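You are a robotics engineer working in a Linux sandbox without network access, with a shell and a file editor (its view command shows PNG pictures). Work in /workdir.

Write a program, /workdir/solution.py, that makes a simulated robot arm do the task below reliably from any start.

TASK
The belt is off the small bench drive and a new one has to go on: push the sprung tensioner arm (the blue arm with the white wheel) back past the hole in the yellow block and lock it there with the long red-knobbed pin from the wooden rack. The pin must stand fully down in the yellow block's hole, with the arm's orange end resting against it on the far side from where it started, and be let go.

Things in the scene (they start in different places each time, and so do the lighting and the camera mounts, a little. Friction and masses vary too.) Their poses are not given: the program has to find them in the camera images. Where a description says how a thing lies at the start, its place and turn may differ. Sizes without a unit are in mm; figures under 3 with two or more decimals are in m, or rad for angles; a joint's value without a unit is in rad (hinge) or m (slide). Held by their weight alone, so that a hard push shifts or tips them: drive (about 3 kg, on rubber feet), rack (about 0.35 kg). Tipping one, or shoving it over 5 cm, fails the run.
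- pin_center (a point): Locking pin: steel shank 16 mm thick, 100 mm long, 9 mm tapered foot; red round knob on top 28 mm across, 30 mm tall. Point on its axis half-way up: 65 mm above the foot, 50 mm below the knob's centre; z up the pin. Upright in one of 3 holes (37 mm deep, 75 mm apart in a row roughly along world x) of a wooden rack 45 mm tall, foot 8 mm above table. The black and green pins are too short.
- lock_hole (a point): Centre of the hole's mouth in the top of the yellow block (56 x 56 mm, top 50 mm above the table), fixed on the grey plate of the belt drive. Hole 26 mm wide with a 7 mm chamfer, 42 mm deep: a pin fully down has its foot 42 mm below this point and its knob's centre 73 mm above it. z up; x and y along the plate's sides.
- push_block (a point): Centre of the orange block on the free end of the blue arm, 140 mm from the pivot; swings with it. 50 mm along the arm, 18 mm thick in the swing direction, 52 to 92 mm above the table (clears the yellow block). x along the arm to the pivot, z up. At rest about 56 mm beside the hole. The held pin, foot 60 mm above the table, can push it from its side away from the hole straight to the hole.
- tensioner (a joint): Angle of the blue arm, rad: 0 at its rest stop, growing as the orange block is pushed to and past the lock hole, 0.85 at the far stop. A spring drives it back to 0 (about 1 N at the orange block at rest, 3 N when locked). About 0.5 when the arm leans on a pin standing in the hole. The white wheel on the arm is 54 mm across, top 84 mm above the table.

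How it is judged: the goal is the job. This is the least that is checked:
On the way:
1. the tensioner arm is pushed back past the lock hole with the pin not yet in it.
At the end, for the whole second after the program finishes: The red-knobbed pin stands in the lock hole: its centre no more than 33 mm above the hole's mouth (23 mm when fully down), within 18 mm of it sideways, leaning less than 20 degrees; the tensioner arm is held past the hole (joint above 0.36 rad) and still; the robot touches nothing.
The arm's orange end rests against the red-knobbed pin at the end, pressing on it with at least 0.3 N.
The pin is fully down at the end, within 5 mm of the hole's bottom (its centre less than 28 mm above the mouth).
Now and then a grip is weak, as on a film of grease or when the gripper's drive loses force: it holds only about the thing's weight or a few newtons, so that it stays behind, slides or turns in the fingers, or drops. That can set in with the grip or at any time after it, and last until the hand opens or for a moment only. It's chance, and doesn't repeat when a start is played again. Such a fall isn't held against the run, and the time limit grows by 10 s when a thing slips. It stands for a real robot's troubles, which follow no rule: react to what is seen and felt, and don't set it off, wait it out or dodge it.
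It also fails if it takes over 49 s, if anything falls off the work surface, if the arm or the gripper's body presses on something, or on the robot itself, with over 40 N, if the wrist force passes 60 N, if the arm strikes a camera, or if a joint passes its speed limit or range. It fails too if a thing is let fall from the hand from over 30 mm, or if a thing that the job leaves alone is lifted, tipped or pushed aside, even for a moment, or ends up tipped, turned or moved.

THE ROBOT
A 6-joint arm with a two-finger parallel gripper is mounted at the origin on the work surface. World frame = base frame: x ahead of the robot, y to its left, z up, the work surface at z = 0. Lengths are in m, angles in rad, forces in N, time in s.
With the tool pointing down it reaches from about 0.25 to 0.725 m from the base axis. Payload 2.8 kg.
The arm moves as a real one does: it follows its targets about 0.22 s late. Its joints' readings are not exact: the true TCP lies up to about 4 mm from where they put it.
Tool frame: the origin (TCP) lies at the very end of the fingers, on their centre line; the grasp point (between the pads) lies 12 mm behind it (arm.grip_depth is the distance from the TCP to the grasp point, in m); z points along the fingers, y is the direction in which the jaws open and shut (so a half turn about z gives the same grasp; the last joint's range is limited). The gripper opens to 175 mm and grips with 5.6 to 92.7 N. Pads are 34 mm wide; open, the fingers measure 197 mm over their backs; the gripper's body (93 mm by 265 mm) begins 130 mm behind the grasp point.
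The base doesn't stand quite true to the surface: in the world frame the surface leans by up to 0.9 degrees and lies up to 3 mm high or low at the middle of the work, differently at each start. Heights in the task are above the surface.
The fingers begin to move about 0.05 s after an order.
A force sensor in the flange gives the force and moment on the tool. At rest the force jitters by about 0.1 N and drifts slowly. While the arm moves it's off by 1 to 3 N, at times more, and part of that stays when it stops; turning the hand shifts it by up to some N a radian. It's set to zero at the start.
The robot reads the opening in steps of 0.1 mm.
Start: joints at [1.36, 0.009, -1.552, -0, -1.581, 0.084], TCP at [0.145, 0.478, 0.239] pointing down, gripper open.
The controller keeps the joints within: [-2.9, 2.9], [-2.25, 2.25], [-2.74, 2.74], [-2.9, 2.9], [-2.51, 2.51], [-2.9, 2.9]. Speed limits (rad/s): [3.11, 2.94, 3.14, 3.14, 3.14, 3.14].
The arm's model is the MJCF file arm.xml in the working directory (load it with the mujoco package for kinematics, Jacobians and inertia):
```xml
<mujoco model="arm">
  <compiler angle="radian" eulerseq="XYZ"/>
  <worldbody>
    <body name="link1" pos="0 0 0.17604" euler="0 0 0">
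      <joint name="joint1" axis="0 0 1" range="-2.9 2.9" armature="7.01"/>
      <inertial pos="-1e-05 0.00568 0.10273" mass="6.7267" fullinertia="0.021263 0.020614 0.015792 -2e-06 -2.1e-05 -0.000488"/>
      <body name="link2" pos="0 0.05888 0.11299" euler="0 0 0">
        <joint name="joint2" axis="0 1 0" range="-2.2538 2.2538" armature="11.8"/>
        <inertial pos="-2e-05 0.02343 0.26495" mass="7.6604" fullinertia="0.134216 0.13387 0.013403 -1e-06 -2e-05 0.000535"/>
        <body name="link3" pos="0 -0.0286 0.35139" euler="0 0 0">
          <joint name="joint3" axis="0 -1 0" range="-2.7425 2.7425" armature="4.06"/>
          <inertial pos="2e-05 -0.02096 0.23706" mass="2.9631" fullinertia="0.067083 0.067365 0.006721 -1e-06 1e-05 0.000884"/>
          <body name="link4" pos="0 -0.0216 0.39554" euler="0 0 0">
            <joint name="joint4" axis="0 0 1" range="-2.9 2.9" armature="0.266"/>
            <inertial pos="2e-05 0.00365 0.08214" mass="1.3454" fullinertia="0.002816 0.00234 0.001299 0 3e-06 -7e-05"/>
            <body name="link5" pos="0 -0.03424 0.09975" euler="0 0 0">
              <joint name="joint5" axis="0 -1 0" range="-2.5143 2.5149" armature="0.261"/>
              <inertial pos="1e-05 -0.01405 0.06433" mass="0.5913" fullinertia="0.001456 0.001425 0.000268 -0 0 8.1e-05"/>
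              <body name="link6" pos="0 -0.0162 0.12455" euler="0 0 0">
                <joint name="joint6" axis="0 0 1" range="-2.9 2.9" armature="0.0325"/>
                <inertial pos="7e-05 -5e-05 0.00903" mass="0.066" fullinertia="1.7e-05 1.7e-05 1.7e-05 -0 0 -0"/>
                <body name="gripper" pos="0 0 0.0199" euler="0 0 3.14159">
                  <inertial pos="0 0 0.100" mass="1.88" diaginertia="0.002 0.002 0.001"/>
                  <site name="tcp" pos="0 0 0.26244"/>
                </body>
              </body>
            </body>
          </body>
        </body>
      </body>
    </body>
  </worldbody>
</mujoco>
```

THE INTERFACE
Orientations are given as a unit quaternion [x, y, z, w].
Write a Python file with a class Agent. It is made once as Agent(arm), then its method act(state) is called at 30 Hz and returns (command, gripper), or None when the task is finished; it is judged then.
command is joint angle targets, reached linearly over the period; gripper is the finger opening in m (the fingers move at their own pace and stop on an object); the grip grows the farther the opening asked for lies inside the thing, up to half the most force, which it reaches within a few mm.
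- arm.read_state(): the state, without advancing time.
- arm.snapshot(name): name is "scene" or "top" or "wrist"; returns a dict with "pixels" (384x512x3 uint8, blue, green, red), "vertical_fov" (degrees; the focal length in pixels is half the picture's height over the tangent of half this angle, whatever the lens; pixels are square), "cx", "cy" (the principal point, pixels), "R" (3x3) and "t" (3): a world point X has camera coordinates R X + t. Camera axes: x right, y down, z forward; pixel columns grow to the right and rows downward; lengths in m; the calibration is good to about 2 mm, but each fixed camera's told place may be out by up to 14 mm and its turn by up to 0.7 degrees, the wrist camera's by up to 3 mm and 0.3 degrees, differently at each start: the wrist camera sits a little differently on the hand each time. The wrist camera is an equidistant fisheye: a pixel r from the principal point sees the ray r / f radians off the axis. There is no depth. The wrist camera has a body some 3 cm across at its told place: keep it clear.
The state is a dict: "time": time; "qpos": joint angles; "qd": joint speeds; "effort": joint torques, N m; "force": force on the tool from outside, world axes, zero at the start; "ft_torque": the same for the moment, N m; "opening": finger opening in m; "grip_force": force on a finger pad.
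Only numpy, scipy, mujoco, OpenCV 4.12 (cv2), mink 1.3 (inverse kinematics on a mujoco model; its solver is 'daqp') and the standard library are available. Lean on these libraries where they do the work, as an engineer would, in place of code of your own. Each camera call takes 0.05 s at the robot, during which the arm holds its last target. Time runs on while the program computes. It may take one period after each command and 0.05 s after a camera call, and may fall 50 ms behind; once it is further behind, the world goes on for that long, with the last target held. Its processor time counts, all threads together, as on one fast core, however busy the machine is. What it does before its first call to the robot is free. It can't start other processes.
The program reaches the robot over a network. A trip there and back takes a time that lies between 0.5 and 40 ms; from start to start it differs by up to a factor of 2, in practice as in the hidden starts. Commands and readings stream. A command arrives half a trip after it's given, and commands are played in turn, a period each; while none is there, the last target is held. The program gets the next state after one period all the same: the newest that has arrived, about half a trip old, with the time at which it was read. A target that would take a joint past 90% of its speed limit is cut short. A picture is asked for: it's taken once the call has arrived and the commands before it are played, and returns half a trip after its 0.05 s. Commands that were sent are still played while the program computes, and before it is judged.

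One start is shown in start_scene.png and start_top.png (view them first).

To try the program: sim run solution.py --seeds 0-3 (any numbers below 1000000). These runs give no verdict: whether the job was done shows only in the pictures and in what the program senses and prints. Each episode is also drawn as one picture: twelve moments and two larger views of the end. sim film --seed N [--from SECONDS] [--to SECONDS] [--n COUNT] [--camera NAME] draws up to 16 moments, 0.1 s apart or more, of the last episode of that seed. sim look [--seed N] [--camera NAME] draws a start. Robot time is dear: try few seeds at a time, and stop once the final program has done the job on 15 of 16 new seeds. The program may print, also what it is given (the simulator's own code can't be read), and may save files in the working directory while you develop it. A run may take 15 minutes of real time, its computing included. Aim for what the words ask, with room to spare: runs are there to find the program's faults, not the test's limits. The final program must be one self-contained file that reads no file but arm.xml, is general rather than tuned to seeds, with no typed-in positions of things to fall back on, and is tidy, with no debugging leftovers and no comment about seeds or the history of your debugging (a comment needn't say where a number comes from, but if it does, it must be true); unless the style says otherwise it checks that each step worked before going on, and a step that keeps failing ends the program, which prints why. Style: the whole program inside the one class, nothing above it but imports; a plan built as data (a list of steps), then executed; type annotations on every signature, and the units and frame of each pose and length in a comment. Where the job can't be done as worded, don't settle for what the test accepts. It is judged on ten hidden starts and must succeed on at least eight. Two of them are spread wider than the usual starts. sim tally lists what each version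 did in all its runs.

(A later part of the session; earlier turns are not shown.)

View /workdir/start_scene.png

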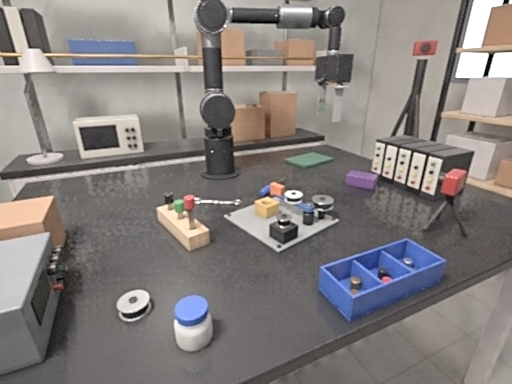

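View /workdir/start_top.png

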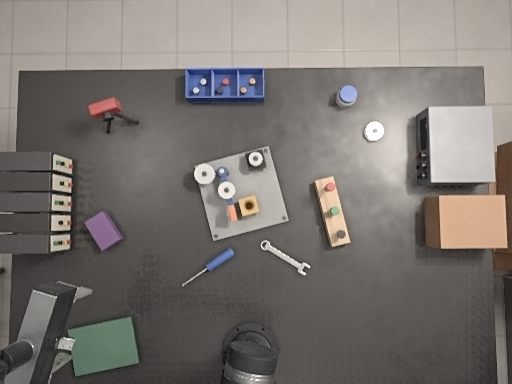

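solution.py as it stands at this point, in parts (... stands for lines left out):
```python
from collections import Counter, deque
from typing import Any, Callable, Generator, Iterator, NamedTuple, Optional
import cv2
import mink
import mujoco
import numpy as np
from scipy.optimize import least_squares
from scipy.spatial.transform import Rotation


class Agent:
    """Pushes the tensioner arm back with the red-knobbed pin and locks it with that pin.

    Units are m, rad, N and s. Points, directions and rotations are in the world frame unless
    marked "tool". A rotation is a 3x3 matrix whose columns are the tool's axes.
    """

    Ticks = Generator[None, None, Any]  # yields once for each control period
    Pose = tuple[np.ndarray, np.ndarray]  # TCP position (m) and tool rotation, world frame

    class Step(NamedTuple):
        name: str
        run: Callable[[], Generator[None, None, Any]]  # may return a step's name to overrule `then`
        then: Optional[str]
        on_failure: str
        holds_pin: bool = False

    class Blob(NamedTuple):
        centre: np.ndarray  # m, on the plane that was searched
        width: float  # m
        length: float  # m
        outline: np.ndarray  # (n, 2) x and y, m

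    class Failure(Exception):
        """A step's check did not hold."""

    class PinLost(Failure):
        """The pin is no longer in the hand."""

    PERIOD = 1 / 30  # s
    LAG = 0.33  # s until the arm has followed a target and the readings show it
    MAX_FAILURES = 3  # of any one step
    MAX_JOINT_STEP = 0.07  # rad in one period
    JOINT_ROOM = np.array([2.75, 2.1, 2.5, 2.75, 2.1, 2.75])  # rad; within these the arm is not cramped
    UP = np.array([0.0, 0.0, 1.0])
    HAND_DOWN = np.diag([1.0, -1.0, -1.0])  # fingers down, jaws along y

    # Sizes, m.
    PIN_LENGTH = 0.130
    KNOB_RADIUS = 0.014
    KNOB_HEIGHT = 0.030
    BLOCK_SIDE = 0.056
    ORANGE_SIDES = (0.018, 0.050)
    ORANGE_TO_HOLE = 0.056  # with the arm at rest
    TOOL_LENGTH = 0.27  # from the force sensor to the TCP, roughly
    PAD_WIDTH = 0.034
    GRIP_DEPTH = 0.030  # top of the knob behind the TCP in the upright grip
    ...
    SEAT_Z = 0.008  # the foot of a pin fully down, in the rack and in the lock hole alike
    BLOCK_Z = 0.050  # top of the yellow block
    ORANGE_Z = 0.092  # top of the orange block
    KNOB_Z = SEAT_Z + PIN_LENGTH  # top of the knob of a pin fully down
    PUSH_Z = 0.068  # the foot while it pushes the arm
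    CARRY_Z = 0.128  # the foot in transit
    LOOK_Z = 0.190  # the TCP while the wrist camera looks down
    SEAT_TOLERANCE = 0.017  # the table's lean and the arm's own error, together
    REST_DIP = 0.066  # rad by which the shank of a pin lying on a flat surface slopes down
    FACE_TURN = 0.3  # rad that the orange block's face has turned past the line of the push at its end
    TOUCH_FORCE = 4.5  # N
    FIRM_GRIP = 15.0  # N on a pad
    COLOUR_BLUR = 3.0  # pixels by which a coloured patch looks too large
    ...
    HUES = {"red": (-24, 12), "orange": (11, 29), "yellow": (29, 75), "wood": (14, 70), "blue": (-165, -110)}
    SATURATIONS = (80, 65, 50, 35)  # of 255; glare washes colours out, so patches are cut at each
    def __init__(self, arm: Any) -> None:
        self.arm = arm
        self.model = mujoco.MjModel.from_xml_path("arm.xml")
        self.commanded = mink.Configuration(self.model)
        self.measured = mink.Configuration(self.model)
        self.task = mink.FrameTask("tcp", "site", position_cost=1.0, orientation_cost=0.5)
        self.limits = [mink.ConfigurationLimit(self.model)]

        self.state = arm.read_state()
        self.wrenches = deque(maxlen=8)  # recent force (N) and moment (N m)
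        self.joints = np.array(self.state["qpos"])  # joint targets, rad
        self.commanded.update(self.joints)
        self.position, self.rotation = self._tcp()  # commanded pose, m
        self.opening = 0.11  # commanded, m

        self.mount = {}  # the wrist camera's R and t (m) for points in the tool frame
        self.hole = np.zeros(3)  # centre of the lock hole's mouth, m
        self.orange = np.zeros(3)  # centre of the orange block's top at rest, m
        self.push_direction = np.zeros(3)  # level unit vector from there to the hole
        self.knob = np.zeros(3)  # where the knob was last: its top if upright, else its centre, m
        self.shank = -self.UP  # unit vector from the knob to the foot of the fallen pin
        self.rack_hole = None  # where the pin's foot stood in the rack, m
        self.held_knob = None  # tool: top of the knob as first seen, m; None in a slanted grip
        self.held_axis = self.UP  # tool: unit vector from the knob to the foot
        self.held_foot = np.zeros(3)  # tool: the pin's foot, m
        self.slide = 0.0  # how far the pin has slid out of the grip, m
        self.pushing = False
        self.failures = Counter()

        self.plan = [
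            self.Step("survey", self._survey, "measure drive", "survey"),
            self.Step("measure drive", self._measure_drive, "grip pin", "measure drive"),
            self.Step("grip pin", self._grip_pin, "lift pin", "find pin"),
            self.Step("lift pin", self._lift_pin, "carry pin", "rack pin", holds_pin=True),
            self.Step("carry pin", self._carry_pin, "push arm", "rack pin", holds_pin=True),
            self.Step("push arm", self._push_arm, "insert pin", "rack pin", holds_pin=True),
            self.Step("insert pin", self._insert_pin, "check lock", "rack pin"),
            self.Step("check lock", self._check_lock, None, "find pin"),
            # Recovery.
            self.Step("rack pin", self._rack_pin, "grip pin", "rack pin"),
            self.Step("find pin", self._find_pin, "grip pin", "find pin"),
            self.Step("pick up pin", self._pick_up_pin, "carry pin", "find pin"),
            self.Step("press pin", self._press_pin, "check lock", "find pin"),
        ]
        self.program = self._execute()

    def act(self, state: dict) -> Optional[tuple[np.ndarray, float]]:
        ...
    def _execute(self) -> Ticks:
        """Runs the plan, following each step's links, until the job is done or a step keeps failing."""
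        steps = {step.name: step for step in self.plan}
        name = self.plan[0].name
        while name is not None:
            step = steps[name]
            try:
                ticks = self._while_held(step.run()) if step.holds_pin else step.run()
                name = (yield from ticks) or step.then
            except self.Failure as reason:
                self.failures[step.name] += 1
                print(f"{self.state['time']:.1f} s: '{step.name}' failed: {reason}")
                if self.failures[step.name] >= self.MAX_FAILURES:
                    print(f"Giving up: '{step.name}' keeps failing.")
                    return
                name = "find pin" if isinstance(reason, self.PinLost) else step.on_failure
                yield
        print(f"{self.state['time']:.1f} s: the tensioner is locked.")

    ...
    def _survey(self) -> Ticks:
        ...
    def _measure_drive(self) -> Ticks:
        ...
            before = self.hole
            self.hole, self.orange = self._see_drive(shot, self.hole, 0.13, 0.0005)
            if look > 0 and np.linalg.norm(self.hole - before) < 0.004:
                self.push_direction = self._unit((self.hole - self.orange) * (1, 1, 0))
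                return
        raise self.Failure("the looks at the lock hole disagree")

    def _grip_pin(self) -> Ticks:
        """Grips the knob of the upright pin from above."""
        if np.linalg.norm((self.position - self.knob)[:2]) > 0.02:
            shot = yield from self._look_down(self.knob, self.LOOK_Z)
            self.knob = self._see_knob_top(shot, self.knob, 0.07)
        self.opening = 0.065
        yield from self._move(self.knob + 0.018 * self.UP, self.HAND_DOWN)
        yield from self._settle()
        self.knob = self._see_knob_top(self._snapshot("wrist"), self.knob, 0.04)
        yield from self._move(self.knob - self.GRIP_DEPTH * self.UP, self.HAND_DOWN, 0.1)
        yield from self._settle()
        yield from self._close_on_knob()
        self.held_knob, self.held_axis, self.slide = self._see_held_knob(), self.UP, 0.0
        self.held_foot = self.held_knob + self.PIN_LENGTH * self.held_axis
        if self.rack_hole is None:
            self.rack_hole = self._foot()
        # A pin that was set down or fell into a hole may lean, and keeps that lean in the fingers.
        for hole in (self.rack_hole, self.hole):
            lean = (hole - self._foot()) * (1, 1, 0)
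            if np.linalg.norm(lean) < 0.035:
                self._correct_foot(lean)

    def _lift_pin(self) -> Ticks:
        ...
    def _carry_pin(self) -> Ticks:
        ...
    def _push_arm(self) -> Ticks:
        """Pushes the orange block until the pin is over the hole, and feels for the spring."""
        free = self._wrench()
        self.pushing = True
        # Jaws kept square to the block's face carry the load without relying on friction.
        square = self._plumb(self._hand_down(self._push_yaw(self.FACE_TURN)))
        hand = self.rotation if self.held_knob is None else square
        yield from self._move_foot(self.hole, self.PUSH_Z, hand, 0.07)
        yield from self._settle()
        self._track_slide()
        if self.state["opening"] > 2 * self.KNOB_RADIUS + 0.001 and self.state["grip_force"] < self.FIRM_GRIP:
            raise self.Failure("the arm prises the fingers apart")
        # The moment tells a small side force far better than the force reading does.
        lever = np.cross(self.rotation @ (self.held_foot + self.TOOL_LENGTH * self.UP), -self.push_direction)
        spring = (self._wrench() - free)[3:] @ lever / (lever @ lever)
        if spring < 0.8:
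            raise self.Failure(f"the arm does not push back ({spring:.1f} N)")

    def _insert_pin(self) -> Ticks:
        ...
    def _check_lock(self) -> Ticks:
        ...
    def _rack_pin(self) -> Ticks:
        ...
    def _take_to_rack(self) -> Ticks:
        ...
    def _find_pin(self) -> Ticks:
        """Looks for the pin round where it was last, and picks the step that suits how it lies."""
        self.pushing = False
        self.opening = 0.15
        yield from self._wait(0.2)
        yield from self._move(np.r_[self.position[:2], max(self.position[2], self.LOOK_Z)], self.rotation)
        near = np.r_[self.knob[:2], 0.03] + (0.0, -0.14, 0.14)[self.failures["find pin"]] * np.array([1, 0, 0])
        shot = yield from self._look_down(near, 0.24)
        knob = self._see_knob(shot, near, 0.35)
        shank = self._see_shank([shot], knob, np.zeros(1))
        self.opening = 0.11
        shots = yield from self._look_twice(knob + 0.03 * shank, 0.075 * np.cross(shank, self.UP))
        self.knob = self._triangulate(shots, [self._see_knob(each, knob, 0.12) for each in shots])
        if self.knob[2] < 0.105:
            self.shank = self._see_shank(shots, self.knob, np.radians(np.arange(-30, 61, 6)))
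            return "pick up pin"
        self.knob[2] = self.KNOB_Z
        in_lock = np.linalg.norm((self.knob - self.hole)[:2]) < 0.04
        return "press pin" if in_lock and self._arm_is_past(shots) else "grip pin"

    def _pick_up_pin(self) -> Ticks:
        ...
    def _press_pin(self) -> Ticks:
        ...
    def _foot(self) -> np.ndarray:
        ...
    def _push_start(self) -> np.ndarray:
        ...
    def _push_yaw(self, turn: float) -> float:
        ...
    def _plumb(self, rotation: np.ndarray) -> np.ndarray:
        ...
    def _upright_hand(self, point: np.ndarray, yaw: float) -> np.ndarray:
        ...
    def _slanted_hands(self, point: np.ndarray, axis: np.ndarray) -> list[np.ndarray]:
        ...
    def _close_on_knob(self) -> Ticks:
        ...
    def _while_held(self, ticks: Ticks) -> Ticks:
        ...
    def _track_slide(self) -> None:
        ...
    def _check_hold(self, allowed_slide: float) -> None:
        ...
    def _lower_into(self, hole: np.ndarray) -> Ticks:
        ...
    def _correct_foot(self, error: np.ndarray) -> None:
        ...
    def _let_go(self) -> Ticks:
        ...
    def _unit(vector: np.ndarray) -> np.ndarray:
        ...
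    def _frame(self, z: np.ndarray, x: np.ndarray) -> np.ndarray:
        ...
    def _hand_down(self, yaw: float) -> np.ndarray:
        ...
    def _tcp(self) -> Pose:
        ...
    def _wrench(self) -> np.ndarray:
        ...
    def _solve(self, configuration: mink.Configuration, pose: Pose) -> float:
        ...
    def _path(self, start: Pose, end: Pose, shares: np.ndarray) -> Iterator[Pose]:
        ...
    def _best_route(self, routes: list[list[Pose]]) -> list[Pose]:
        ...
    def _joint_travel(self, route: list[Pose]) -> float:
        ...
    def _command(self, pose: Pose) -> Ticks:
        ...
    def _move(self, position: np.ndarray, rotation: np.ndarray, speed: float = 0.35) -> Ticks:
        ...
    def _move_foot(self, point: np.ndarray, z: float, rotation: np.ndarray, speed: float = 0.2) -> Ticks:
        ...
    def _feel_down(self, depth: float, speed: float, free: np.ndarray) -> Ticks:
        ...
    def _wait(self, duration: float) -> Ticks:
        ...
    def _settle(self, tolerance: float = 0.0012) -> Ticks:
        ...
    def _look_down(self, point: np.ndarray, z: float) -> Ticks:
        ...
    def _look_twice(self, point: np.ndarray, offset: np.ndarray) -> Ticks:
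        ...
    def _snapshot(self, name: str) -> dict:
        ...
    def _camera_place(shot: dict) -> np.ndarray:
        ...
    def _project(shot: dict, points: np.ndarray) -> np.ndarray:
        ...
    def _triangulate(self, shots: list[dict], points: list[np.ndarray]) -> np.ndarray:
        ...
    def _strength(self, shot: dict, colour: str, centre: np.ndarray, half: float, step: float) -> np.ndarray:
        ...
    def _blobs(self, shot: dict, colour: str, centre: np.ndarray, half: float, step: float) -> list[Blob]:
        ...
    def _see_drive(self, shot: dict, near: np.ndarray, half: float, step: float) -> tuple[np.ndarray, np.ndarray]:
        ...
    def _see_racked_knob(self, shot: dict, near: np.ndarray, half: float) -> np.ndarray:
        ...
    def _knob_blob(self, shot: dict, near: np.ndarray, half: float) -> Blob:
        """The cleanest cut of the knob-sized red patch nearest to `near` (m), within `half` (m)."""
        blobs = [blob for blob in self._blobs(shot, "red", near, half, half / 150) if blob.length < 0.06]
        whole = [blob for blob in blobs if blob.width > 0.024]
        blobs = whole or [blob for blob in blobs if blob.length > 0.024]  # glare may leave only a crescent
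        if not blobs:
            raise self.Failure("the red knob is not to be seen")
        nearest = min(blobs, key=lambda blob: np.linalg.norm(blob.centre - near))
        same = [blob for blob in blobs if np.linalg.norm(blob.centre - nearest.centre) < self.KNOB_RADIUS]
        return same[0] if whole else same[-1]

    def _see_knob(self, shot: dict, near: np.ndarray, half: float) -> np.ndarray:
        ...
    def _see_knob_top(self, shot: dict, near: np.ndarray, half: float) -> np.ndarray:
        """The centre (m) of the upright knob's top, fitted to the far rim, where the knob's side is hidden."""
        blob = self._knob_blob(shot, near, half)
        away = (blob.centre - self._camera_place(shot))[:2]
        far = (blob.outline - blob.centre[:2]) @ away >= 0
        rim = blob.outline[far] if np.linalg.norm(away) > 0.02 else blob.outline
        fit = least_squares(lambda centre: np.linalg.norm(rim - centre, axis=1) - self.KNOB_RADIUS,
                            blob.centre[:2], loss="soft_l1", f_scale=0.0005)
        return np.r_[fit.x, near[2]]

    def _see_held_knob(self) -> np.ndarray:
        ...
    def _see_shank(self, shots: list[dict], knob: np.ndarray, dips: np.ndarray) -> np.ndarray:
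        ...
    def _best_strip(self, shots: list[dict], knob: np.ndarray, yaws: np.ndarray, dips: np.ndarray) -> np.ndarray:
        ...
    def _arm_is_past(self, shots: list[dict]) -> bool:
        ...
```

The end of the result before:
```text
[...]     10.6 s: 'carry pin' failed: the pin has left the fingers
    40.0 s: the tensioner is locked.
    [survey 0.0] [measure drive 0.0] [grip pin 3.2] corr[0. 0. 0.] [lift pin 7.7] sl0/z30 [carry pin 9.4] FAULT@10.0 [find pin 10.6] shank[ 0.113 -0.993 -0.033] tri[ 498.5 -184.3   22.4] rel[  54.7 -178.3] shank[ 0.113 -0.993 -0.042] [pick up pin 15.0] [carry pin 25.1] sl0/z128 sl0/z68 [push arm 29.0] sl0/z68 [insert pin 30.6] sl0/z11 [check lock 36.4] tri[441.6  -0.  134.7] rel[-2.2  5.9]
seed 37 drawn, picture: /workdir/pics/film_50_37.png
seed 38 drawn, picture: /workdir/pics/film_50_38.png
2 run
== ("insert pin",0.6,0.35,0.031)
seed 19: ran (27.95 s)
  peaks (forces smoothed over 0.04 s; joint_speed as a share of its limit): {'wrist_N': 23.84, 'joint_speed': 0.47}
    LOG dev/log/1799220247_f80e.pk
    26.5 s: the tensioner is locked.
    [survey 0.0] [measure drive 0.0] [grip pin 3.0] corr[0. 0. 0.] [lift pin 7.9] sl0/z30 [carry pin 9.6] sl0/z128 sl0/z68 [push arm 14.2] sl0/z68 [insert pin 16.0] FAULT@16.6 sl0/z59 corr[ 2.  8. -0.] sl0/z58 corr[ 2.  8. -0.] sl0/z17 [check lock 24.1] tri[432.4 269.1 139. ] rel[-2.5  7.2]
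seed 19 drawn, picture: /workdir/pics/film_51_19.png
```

```bash
cd /workdir; python3 - <<'E'
exec(open('dev/ed.py').read())
rep('''        holds_pin: bool = False
''','''        holds_pin: bool = False
        tries: int = 3
''')
rep('''    MAX_FAILURES = 3  # of any one step
''','')
rep('>= self.MAX_FAILURES','>= step.tries')
rep('''self._measure_drive, "grip pin", "measure drive"),
''','''self._measure_drive, "sight pin", "measure drive"),
            self.Step("sight pin", self._sight_pin, "grip pin", "find pin"),
''')
rep('None, "find pin"),','None, "find pin", tries=2),')
rep('''    def _grip_pin(self) -> Ticks:
        """Grips the knob of the upright pin from above."""
        if np.linalg.norm((self.position - self.knob)[:2]) > 0.02:
            shot = yield from self._look_down(self.knob, self.LOOK_Z)
            self.knob = self._see_knob_top(shot, self.knob, 0.07)
''','''    def _sight_pin(self) -> Ticks:
        """Measures the knob from straight above."""
        shot = yield from self._look_down(self.knob, self.LOOK_Z)
        self.knob = self._see_knob_top(shot, self.knob, 0.07)

    def _grip_pin(self) -> Ticks:
        """Grips the knob of the upright pin from above, after a last look from close by."""
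''')
rep('''        nearest = min(blobs, key=lambda blob: np.linalg.norm(blob.centre - near))
''','''        nearest = blobs[int(np.argmin([np.linalg.norm(blob.centre - near) for blob in blobs]))]
''')
rep('''        fit = least_squares(lambda centre: np.linalg.norm(rim - centre, axis=1) - self.KNOB_RADIUS,
                            blob.centre[:2], loss="soft_l1", f_scale=0.0005)
        return np.r_[fit.x, near[2]]
''','''
        def off_rim(centre: np.ndarray) -> np.ndarray:
            return np.linalg.norm(rim - centre, axis=1) - self.KNOB_RADIUS

        return np.r_[least_squares(off_rim, blob.centre[:2], loss="soft_l1", f_scale=0.0005).x, near[2]]
''')
rep('''        near = np.r_[self.knob[:2], 0.03] + (0.0, -0.14, 0.14)[self.failures["find pin"]] * np.array([1, 0, 0])
''','''        shift = (0.0, -0.14, 0.14)[self.failures["find pin"]]  # m along x, where the view is narrowest
        near = np.array([self.knob[0] + shift, self.knob[1], 0.03])
''')
rep('''        if self.knob[2] < 0.105:
''','''        if self.knob[2] < self.KNOB_Z - self.KNOB_HEIGHT:
''')
rep('''        """Pushes the orange block until the pin is over the hole, and feels for the spring."""''','''        """Pushes the orange block until the pin is over the hole, and checks that the spring is felt."""''')
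rep('''    Units are m, rad, N and s. Points, directions and rotations are in the world frame unless
    marked "tool".''','''    Units are m, rad, N and s, bare numbers included. Points, directions and rotations are in the world
    frame unless marked "tool".''')
save()
E
awk 'length>120{print FILENAME": "FNR}' solution.py; sed -n 1,440p solution.py
```

```text
from collections import Counter, deque
from typing import Any, Callable, Generator, Iterator, NamedTuple, Optional

import cv2
import mink
import mujoco
import numpy as np
from scipy.optimize import least_squares
from scipy.spatial.transform import Rotation


class Agent:
    """Pushes the tensioner arm back with the red-knobbed pin and locks it with that pin.

    Units are m, rad, N and s, bare numbers included. Points, directions and rotations are in the world
    frame unless marked "tool". A rotation is a 3x3 matrix whose columns are the tool's axes.
    """

    Ticks = Generator[None, None, Any]  # yields once for each control period
    Pose = tuple[np.ndarray, np.ndarray]  # TCP position (m) and tool rotation, world frame

    class Step(NamedTuple):
        name: str
        run: Callable[[], Generator[None, None, Any]]  # may return a step's name to overrule `then`
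        then: Optional[str]
        on_failure: str
        holds_pin: bool = False
        tries: int = 3

    class Blob(NamedTuple):
        centre: np.ndarray  # m, on the plane that was searched
        width: float  # m
        length: float  # m
        outline: np.ndarray  # (n, 2) x and y, m

    class Failure(Exception):
        """A step's check did not hold."""

    class PinLost(Failure):
        """The pin is no longer in the hand."""

    PERIOD = 1 / 30  # s
    LAG = 0.33  # s until the arm has followed a target and the readings show it
    MAX_JOINT_STEP = 0.07  # rad in one period
    JOINT_ROOM = np.array([2.75, 2.1, 2.5, 2.75, 2.1, 2.75])  # rad; within these the arm is not cramped
    UP = np.array([0.0, 0.0, 1.0])
    HAND_DOWN = np.diag([1.0, -1.0, -1.0])  # fingers down, jaws along y

    # Sizes, m.
    PIN_LENGTH = 0.130
    KNOB_RADIUS = 0.014
    KNOB_HEIGHT = 0.030
    BLOCK_SIDE = 0.056
    ORANGE_SIDES = (0.018, 0.050)
    ORANGE_TO_HOLE = 0.056  # with the arm at rest
    TOOL_LENGTH = 0.27  # from the force sensor to the TCP, roughly
    PAD_WIDTH = 0.034
    GRIP_DEPTH = 0.030  # top of the knob behind the TCP in the upright grip

    # Heights above the table, m.
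    SEAT_Z = 0.008  # the foot of a pin fully down, in the rack and in the lock hole alike
    BLOCK_Z = 0.050  # top of the yellow block
    ORANGE_Z = 0.092  # top of the orange block
    KNOB_Z = SEAT_Z + PIN_LENGTH  # top of the knob of a pin fully down
    PUSH_Z = 0.068  # the foot while it pushes the arm
    CARRY_Z = 0.128  # the foot in transit
    LOOK_Z = 0.190  # the TCP while the wrist camera looks down
    SEAT_TOLERANCE = 0.017  # the table's lean and the arm's own error, together

    REST_DIP = 0.066  # rad by which the shank of a pin lying on a flat surface slopes down
    FACE_TURN = 0.3  # rad that the orange block's face has turned past the line of the push at its end
    TOUCH_FORCE = 4.5  # N
    FIRM_GRIP = 15.0  # N on a pad
    COLOUR_BLUR = 3.0  # pixels by which a coloured patch looks too large
    # Lowest and highest hue, degrees.
    HUES = {"red": (-24, 12), "orange": (11, 29), "yellow": (29, 75), "wood": (14, 70), "blue": (-165, -110)}
    SATURATIONS = (80, 65, 50, 35)  # of 255; glare washes colours out, so patches are cut at each

    def __init__(self, arm: Any) -> None:
        self.arm = arm
        self.model = mujoco.MjModel.from_xml_path("arm.xml")
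        self.commanded = mink.Configuration(self.model)
        self.measured = mink.Configuration(self.model)
        self.task = mink.FrameTask("tcp", "site", position_cost=1.0, orientation_cost=0.5)
        self.limits = [mink.ConfigurationLimit(self.model)]

        self.state = arm.read_state()
        self.wrenches = deque(maxlen=8)  # recent force (N) and moment (N m)
        self.joints = np.array(self.state["qpos"])  # joint targets, rad
        self.commanded.update(self.joints)
        self.position, self.rotation = self._tcp()  # commanded pose, m
        self.opening = 0.11  # commanded, m

        self.mount = {}  # the wrist camera's R and t (m) for points in the tool frame
        self.hole = np.zeros(3)  # centre of the lock hole's mouth, m
        self.orange = np.zeros(3)  # centre of the orange block's top at rest, m
        self.push_direction = np.zeros(3)  # level unit vector from there to the hole
        self.knob = np.zeros(3)  # where the knob was last: its top if upright, else its centre, m
        self.shank = -self.UP  # unit vector from the knob to the foot of the fallen pin
        self.rack_hole = None  # where the pin's foot stood in the rack, m
        self.held_knob = None  # tool: top of the knob as first seen, m; None in a slanted grip
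        self.held_axis = self.UP  # tool: unit vector from the knob to the foot
        self.held_foot = np.zeros(3)  # tool: the pin's foot, m
        self.slide = 0.0  # how far the pin has slid out of the grip, m
        self.pushing = False
        self.failures = Counter()

        self.plan = [
            self.Step("survey", self._survey, "measure drive", "survey"),
            self.Step("measure drive", self._measure_drive, "sight pin", "measure drive"),
            self.Step("sight pin", self._sight_pin, "grip pin", "find pin"),
            self.Step("grip pin", self._grip_pin, "lift pin", "find pin"),
            self.Step("lift pin", self._lift_pin, "carry pin", "rack pin", holds_pin=True),
            self.Step("carry pin", self._carry_pin, "push arm", "rack pin", holds_pin=True),
            self.Step("push arm", self._push_arm, "insert pin", "rack pin", holds_pin=True),
            self.Step("insert pin", self._insert_pin, "check lock", "rack pin"),
            self.Step("check lock", self._check_lock, None, "find pin", tries=2),
            # Recovery.
            self.Step("rack pin", self._rack_pin, "grip pin", "rack pin"),
            self.Step("find pin", self._find_pin, "grip pin", "find pin"),
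            self.Step("pick up pin", self._pick_up_pin, "carry pin", "find pin"),
            self.Step("press pin", self._press_pin, "check lock", "find pin"),
        ]
        self.program = self._execute()

    def act(self, state: dict) -> Optional[tuple[np.ndarray, float]]:
        """Returns the joint targets (rad) and the finger opening (m), or None when finished."""
        self.state = state
        self.wrenches.append(np.r_[state["force"], state["ft_torque"]])
        try:
            next(self.program)
        except StopIteration:
            return None
        return self.joints.copy(), float(self.opening)

    def _execute(self) -> Ticks:
        """Runs the plan, following each step's links, until the job is done or a step keeps failing."""
        steps = {step.name: step for step in self.plan}
        name = self.plan[0].name
        while name is not None:
            step = steps[name]
            try:
                ticks = self._while_held(step.run()) if step.holds_pin else step.run()
                name = (yield from ticks) or step.then
            except self.Failure as reason:
                self.failures[step.name] += 1
                print(f"{self.state['time']:.1f} s: '{step.name}' failed: {reason}")
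                if self.failures[step.name] >= step.tries:
                    print(f"Giving up: '{step.name}' keeps failing.")
                    return
                name = "find pin" if isinstance(reason, self.PinLost) else step.on_failure
                yield
        print(f"{self.state['time']:.1f} s: the tensioner is locked.")

    # ---- The job's steps ----

    def _survey(self) -> Ticks:
        """Finds the drive and the pin roughly, with the top camera."""
        yield
        wrist = self._snapshot("wrist")
        position, rotation = self._tcp()
        self.mount = {"R": wrist["R"] @ rotation, "t": wrist["R"] @ position + wrist["t"]}
        shot = self._snapshot("top")
        below = self._camera_place(shot)
        self.hole, self.orange = self._see_drive(shot, below, 0.6, 0.002)
        self.knob = self._see_racked_knob(shot, below, 0.6)

    def _measure_drive(self) -> Ticks:
        """Measures the hole and the orange block from straight above, until two looks agree."""
        for look in range(4):
            shot = yield from self._look_down(self.hole, self.LOOK_Z - 0.02 * min(look, 1))
            before = self.hole
            self.hole, self.orange = self._see_drive(shot, self.hole, 0.13, 0.0005)
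            if look > 0 and np.linalg.norm(self.hole - before) < 0.004:
                self.push_direction = self._unit((self.hole - self.orange) * (1, 1, 0))
                return
        raise self.Failure("the looks at the lock hole disagree")

    def _sight_pin(self) -> Ticks:
        """Measures the knob from straight above."""
        shot = yield from self._look_down(self.knob, self.LOOK_Z)
        self.knob = self._see_knob_top(shot, self.knob, 0.07)

    def _grip_pin(self) -> Ticks:
        """Grips the knob of the upright pin from above, after a last look from close by."""
        self.opening = 0.065
        yield from self._move(self.knob + 0.018 * self.UP, self.HAND_DOWN)
        yield from self._settle()
        self.knob = self._see_knob_top(self._snapshot("wrist"), self.knob, 0.04)
        yield from self._move(self.knob - self.GRIP_DEPTH * self.UP, self.HAND_DOWN, 0.1)
        yield from self._settle()
        yield from self._close_on_knob()
        self.held_knob, self.held_axis, self.slide = self._see_held_knob(), self.UP, 0.0
        self.held_foot = self.held_knob + self.PIN_LENGTH * self.held_axis
        if self.rack_hole is None:
            self.rack_hole = self._foot()
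        # A pin that was set down or fell into a hole may lean, and keeps that lean in the fingers.
        for hole in (self.rack_hole, self.hole):
            lean = (hole - self._foot()) * (1, 1, 0)
            if np.linalg.norm(lean) < 0.035:
                self._correct_foot(lean)

    def _lift_pin(self) -> Ticks:
        """Draws the pin out, checking that it comes along while its foot is still in the hole."""
        yield from self._move(self.position + 0.022 * self.UP, self.rotation, 0.05)
        yield from self._wait(self.LAG)
        self._check_hold(0.009)
        yield from self._move_foot(self._foot(), self.CARRY_Z, self.rotation)

    def _carry_pin(self) -> Ticks:
        """Takes the pin over the drive and lowers it beside the orange block, away from the hole."""
        start = self._push_start()
        hand = self._upright_hand(start, self._push_yaw(-self.FACE_TURN))
        yield from self._move_foot(start, self.CARRY_Z, hand, 0.25)
        yield from self._settle(0.003)
        self._check_hold(0.022)
        if (yield from self._feel_down(self._foot()[2] - self.PUSH_Z, 0.04, self._wrench())):
            raise self.Failure("something is under the pin beside the arm")
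        self._check_hold(0.022)

    def _push_arm(self) -> Ticks:
        """Pushes the orange block until the pin is over the hole, and checks that the spring is felt."""
        free = self._wrench()
        self.pushing = True
        # Jaws kept square to the block's face carry the load without relying on friction.
        square = self._plumb(self._hand_down(self._push_yaw(self.FACE_TURN)))
        hand = self.rotation if self.held_knob is None else square
        yield from self._move_foot(self.hole, self.PUSH_Z, hand, 0.07)
        yield from self._settle()
        self._track_slide()
        if self.state["opening"] > 2 * self.KNOB_RADIUS + 0.001 and self.state["grip_force"] < self.FIRM_GRIP:
            raise self.Failure("the arm prises the fingers apart")
        # The moment tells a small side force far better than the force reading does.
        lever = np.cross(self.rotation @ (self.held_foot + self.TOOL_LENGTH * self.UP), -self.push_direction)
        spring = (self._wrench() - free)[3:] @ lever / (lever @ lever)
        if spring < 0.8:
            raise self.Failure(f"the arm does not push back ({spring:.1f} N)")

    def _insert_pin(self) -> Ticks:
        """Sets the pin down in the lock hole and lets go."""
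        seated = yield from self._while_held(self._lower_into(self.hole))
        self.pushing = False
        self.knob = np.r_[self.hole[:2], self.KNOB_Z]
        yield from self._let_go()
        return None if seated else "press pin"

    def _check_lock(self) -> Ticks:
        """Checks with the wrist camera that the pin stands in the hole and holds the arm."""
        shots = yield from self._look_twice(self.hole, self.push_direction * 0.06)
        tops = [self._see_knob_top(shot, np.r_[self.hole[:2], self.KNOB_Z], 0.07) for shot in shots]
        top = self._triangulate(shots, tops)
        self.knob = np.r_[top[:2], self.KNOB_Z]
        if np.linalg.norm((top - self.hole)[:2]) > 0.04 or not -0.03 < top[2] - self.KNOB_Z < self.SEAT_TOLERANCE:
            raise self.Failure("the pin does not stand down in the lock hole")
        if not self._arm_is_past(shots):
            raise self.Failure("the arm is not held past the hole")

    # ---- Recovery steps ----

    def _rack_pin(self) -> Ticks:
        """Puts a badly held pin back in the rack, to be gripped afresh."""
        yield from self._while_held(self._take_to_rack())
        yield from self._while_held(self._lower_into(self.rack_hole))
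        self.knob = np.r_[self.rack_hole[:2], self.KNOB_Z]
        yield from self._let_go()

    def _take_to_rack(self) -> Ticks:
        """Eases the arm back to rest and brings the pin's foot over its hole in the rack."""
        if self.pushing:
            yield from self._move_foot(self._foot(), self.PUSH_Z, self.rotation)
            yield from self._move_foot(self._push_start(), self.PUSH_Z, self.rotation, 0.1)
            self.pushing = False
        if np.linalg.norm((self._foot() - self.rack_hole)[:2]) > 0.012:
            yield from self._move_foot(self._foot(), self.CARRY_Z, self.rotation)
            yield from self._move_foot(self.rack_hole, self.CARRY_Z, self._upright_hand(self.rack_hole, 0.0), 0.3)
            self._track_slide()
        yield from self._move_foot(self.rack_hole, min(self._foot()[2], self.PUSH_Z), self.rotation)
        yield from self._settle()

    def _find_pin(self) -> Ticks:
        """Looks for the pin round where it was last, and picks the step that suits how it lies."""
        self.pushing = False
        self.opening = 0.15
        yield from self._wait(0.2)
        yield from self._move(np.r_[self.position[:2], max(self.position[2], self.LOOK_Z)], self.rotation)
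        shift = (0.0, -0.14, 0.14)[self.failures["find pin"]]  # m along x, where the view is narrowest
        near = np.array([self.knob[0] + shift, self.knob[1], 0.03])
        shot = yield from self._look_down(near, 0.24)
        knob = self._see_knob(shot, near, 0.35)
        shank = self._see_shank([shot], knob, np.zeros(1))
        self.opening = 0.11
        shots = yield from self._look_twice(knob + 0.03 * shank, 0.075 * np.cross(shank, self.UP))
        self.knob = self._triangulate(shots, [self._see_knob(each, knob, 0.12) for each in shots])
        if self.knob[2] < self.KNOB_Z - self.KNOB_HEIGHT:
            self.shank = self._see_shank(shots, self.knob, np.radians(np.arange(-30, 61, 6)))
            return "pick up pin"
        self.knob[2] = self.KNOB_Z
        in_lock = np.linalg.norm((self.knob - self.hole)[:2]) < 0.04
        return "press pin" if in_lock and self._arm_is_past(shots) else "grip pin"

    def _pick_up_pin(self) -> Ticks:
        """Grips the fallen pin's knob with the hand slanted, so that the pin can then be stood upright."""
        level = self._unit(self.shank * (1, 1, 0))
        slant = np.radians(12 if self.failures["pick up pin"] else 25) + np.arcsin(self.shank[2])
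        slant = np.clip(slant, 0.0, np.radians(45))
        approach = np.sin(slant) * level - np.cos(slant) * self.UP
        grasp = self.knob + 0.003 * approach
        above = grasp + (self.LOOK_Z + 0.04 - grasp[2]) * self.UP
        start = self._push_start()
        routes = [[(above, hand), (np.r_[start[:2], above[2]], upright)]
                  for hand in (self._frame(approach, level), self._frame(approach, -level))
                  for upright in self._slanted_hands(start, hand.T @ self.shank)]
        hand = self._best_route(routes)[0][1]

        self.opening = 0.048
        yield from self._move(above, hand)
        yield from self._move(grasp + 0.09 * self.UP, hand)
        yield from self._settle(0.003)
        free = self._wrench()
        # Down to whatever the pin lies on, so that the pads cover as much of the knob as they can.
        if (yield from self._feel_down(0.075, 0.032, free)) or (yield from self._feel_down(0.024, 0.013, free)):
            resting = self.position[2] - self.PAD_WIDTH / 2 * np.sin(slant) + self.KNOB_RADIUS
            if abs(resting - self.knob[2]) < 0.008:  # the knob lies on what was touched
                self.knob[2] = resting
            yield from self._move(self.position + 0.0015 * self.UP, hand)
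            yield from self._wait(0.15)
        if self.position[2] > self.knob[2] + 0.004:
            raise self.Failure("the fingers do not get down to the knob")
        yield from self._close_on_knob()
        self.held_knob, self.slide = None, 0.0
        self.held_axis = self._unit(hand.T @ self.shank * (1, 0, 1))
        centre = hand.T @ (self.knob - self.position) * (1, 0, 1)
        self.held_foot = centre + (self.PIN_LENGTH - self.KNOB_HEIGHT / 2) * self.held_axis
        yield from self._while_held(self._move(above, hand, 0.15))

    def _press_pin(self) -> Ticks:
        """Presses the pin home with the shut fingers when its seating was not felt."""
        self.opening = 0.065
        yield from self._move(self.knob + 0.045 * self.UP, self.HAND_DOWN)
        yield from self._settle()
        self.knob = self._see_knob_top(self._snapshot("wrist"), self.knob, 0.05)
        self.opening = 0.0
        yield from self._move(self.knob + 0.035 * self.UP, self.HAND_DOWN)
        yield from self._settle()
        touched = yield from self._feel_down(0.035 + self.SEAT_TOLERANCE, 0.018, self._wrench())
        error = self.position[2] - self.KNOB_Z
        yield from self._move(np.r_[self.position[:2], self.LOOK_Z], self.rotation)
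        self.opening = 0.11
        if not touched or error > self.SEAT_TOLERANCE:
            raise self.Failure("the knob is not at the height of a seated pin")

    # ---- Handling the pin ----

    def _foot(self) -> np.ndarray:
        """Where the commanded pose puts the held pin's foot, m."""
        return self.position + self.rotation @ self.held_foot

    def _push_start(self) -> np.ndarray:
        """The point (m) beside the orange block from which the push begins."""
        return self.orange - 0.036 * self.push_direction

    def _push_yaw(self, turn: float) -> float:
        """The hand's yaw (rad) that has the jaws along the push, plus `turn` (rad)."""
        heading = np.arctan2(self.push_direction[1], self.push_direction[0])
        return heading % np.pi - np.pi / 2 + turn

    def _plumb(self, rotation: np.ndarray) -> np.ndarray:
        """The rotation nearest to `rotation` that holds the pin upright."""
        return Rotation.align_vectors(-self.UP, rotation @ self.held_axis)[0].as_matrix() @ rotation

    def _upright_hand(self, point: np.ndarray, yaw: float) -> np.ndarray:
        """A rotation that holds the pin upright over `point` (m); `yaw` (rad) serves the upright grip."""
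        if self.held_knob is not None:
            return self._plumb(self._hand_down(yaw))
        foot = np.r_[point[:2], self.CARRY_Z]
        routes = [[(foot - hand @ self.held_foot, hand)] for hand in self._slanted_hands(point, self.held_axis)]
        return self._best_route(routes)[0][1]

    def _slanted_hands(self, point: np.ndarray, axis: np.ndarray) -> list[np.ndarray]:
        """Rotations that turn `axis` (tool) straight down, the wrist beside `point` (m) on the robot's side."""
        headings = np.arctan2(point[1], point[0]) + np.radians([-85, -68, -54, -42, 42, 54, 68, 85])
        return [self._frame(-self.UP, np.array([np.cos(heading), np.sin(heading), 0.0])) @ self._frame(axis, self.UP).T
                for heading in headings]

    def _close_on_knob(self) -> Ticks:
        """Shuts the fingers and checks that they stop on the knob."""
        self.opening = 0.0
        yield from self._wait(0.5)
        if abs(self.state["opening"] - 2 * self.KNOB_RADIUS) > 0.005:
            raise self.Failure("the knob is not between the fingers")

    def _while_held(self, ticks: Ticks) -> Ticks:
        """Runs `ticks`, breaking off as soon as the fingers shut past the knob."""
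        while True:
            if self.state["opening"] < 2 * self.KNOB_RADIUS - 0.008:
                self.knob = self._tcp()[0]
                raise self.PinLost("the pin has left the fingers")
            try:
                yield next(ticks)
            except StopIteration as end:
                return end.value

    def _track_slide(self) -> None:
        """Updates the foot's place in the hand: a knob that slides out drifts toward the camera's axis."""
        if self.held_knob is None:
            return
        camera = self._camera_place(self.mount)
        before, now = (np.linalg.norm((knob - camera)[:2]) + self.KNOB_RADIUS
                       for knob in (self.held_knob, self._see_held_knob()))
        slide = (self.held_knob - camera)[2] * (before / now - 1)
        slide = slide if abs(slide) > 0.005 else 0.0
        self.held_foot = self.held_foot + (slide - self.slide) * self.UP
        self.slide = slide

    def _check_hold(self, allowed_slide: float) -> None:
        """Checks that the grip is firm and the pin has slid no more than `allowed_slide` (m)."""
        self._track_slide()
        if self.slide > allowed_slide:
            raise self.Failure(f"the pin has slid {1000 * self.slide:.0f} mm in the fingers")
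        if self.state["grip_force"] < self.FIRM_GRIP:
            raise self.Failure(f"the grip is weak ({self.state['grip_force']:.1f} N)")

    def _lower_into(self, hole: np.ndarray) -> Ticks:
        """Lowers the pin into the hole at `hole` (m); returns whether it was felt to stand on the bottom."""
        high, low = self.SEAT_Z + self.SEAT_TOLERANCE, self.SEAT_Z - self.SEAT_TOLERANCE
        free = self._wrench()
        for _ in range(6):
            touched = ((yield from self._feel_down(self._foot()[2] - high, 0.025, free))
                       or (yield from self._feel_down(self._foot()[2] - low, 0.012, free)))
            force = (self._wrench() - free)[:3]
            self._track_slide()
            shortfall = self._foot()[2] - self.SEAT_Z
            deep = shortfall < self.SEAT_TOLERANCE + 1e-4
            rubbing = touched and np.linalg.norm(force[:2]) > force[2]
            if deep and not rubbing:
                return touched
            if not touched:
                break
            # Whatever stops a stray foot also pushes it back toward the hole's centre: give way.
            yield from self._move(self.position + 0.003 * self.UP, self.rotation)
```

```bash
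cd /workdir; python3 - <<'E'
exec(open('dev/ed.py').read())
rep('''        self.opening = 0.15
        yield from self._wait(0.2)
        yield from self._move(np.r_[self.position[:2], max(self.position[2], self.LOOK_Z)], self.rotation)
''','''        self.opening = max(self.opening, self.NARROW_OPENING)
        yield from self._wait(0.2)
        yield from self._move(np.r_[self.position[:2], max(self.position[2], self.LOOK_Z)], self.rotation)
        self.opening = 0.15
''')
rep('self.opening = 0.048','self.opening = self.NARROW_OPENING')
rep('''    PAD_WIDTH = 0.034
''','''    PAD_WIDTH = 0.034
    NARROW_OPENING = 0.048  # clears the knob and little else
''')
save()
E
sim run solution.py --seeds 1000-1007 | grep -v -e printed
```

```text
seed 1000: ran (25.08 s)
  peaks (forces smoothed over 0.04 s; joint_speed as a share of its limit): {'wrist_N': 10.52, 'joint_speed': 0.36}
    23.7 s: the tensioner is locked.
seed 1001: ran (24.72 s)
  peaks (forces smoothed over 0.04 s; joint_speed as a share of its limit): {'wrist_N': 13.04, 'joint_speed': 0.54}
    23.3 s: the tensioner is locked.
seed 1002: ran (24.96 s)
  peaks (forces smoothed over 0.04 s; joint_speed as a share of its limit): {'wrist_N': 13.05, 'joint_speed': 0.55}
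    23.6 s: the tensioner is locked.
seed 1003: ran (24.19 s)
  peaks (forces smoothed over 0.04 s; joint_speed as a share of its limit): {'wrist_N': 16.44, 'joint_speed': 0.53}
    22.8 s: the tensioner is locked.
seed 1004: ran (24.56 s)
  peaks (forces smoothed over 0.04 s; joint_speed as a share of its limit): {'wrist_N': 14.52, 'joint_speed': 0.4}
    23.1 s: the tensioner is locked.
seed 1005: ran (31.84 s)
  peaks (forces smoothed over 0.04 s; joint_speed as a share of its limit): {'wrist_N': 15.12, 'joint_speed': 0.46}
    8.8 s: 'lift pin' failed: the pin has slid 20 mm in the fingers
    30.4 s: the tensioner is locked.
seed 1006: ran (24.89 s)
  peaks (forces smoothed over 0.04 s; joint_speed as a share of its limit): {'wrist_N': 11.84, 'joint_speed': 0.42}
    23.5 s: the tensioner is locked.
seed 1007: ran (25.46 s)
  peaks (forces smoothed over 0.04 s; joint_speed as a share of its limit): {'wrist_N': 12.77, 'joint_speed': 0.38}
    24.1 s: the tensioner is locked.
seed 1000 drawn, picture: /workdir/pics/film_59_1000.png
seed 1001 drawn, picture: /workdir/pics/film_59_1001.png
seed 1002 drawn, picture: /workdir/pics/film_59_1002.png
seed 1003 drawn, picture: /workdir/pics/film_59_1003.png
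seed 1004 drawn, picture: /workdir/pics/film_59_1004.png
seed 1005 drawn, picture: /workdir/pics/film_59_1005.png
seed 1006 drawn, picture: /workdir/pics/film_59_1006.png
seed 1007 drawn, picture: /workdir/pics/film_59_1007.png
8 run
```

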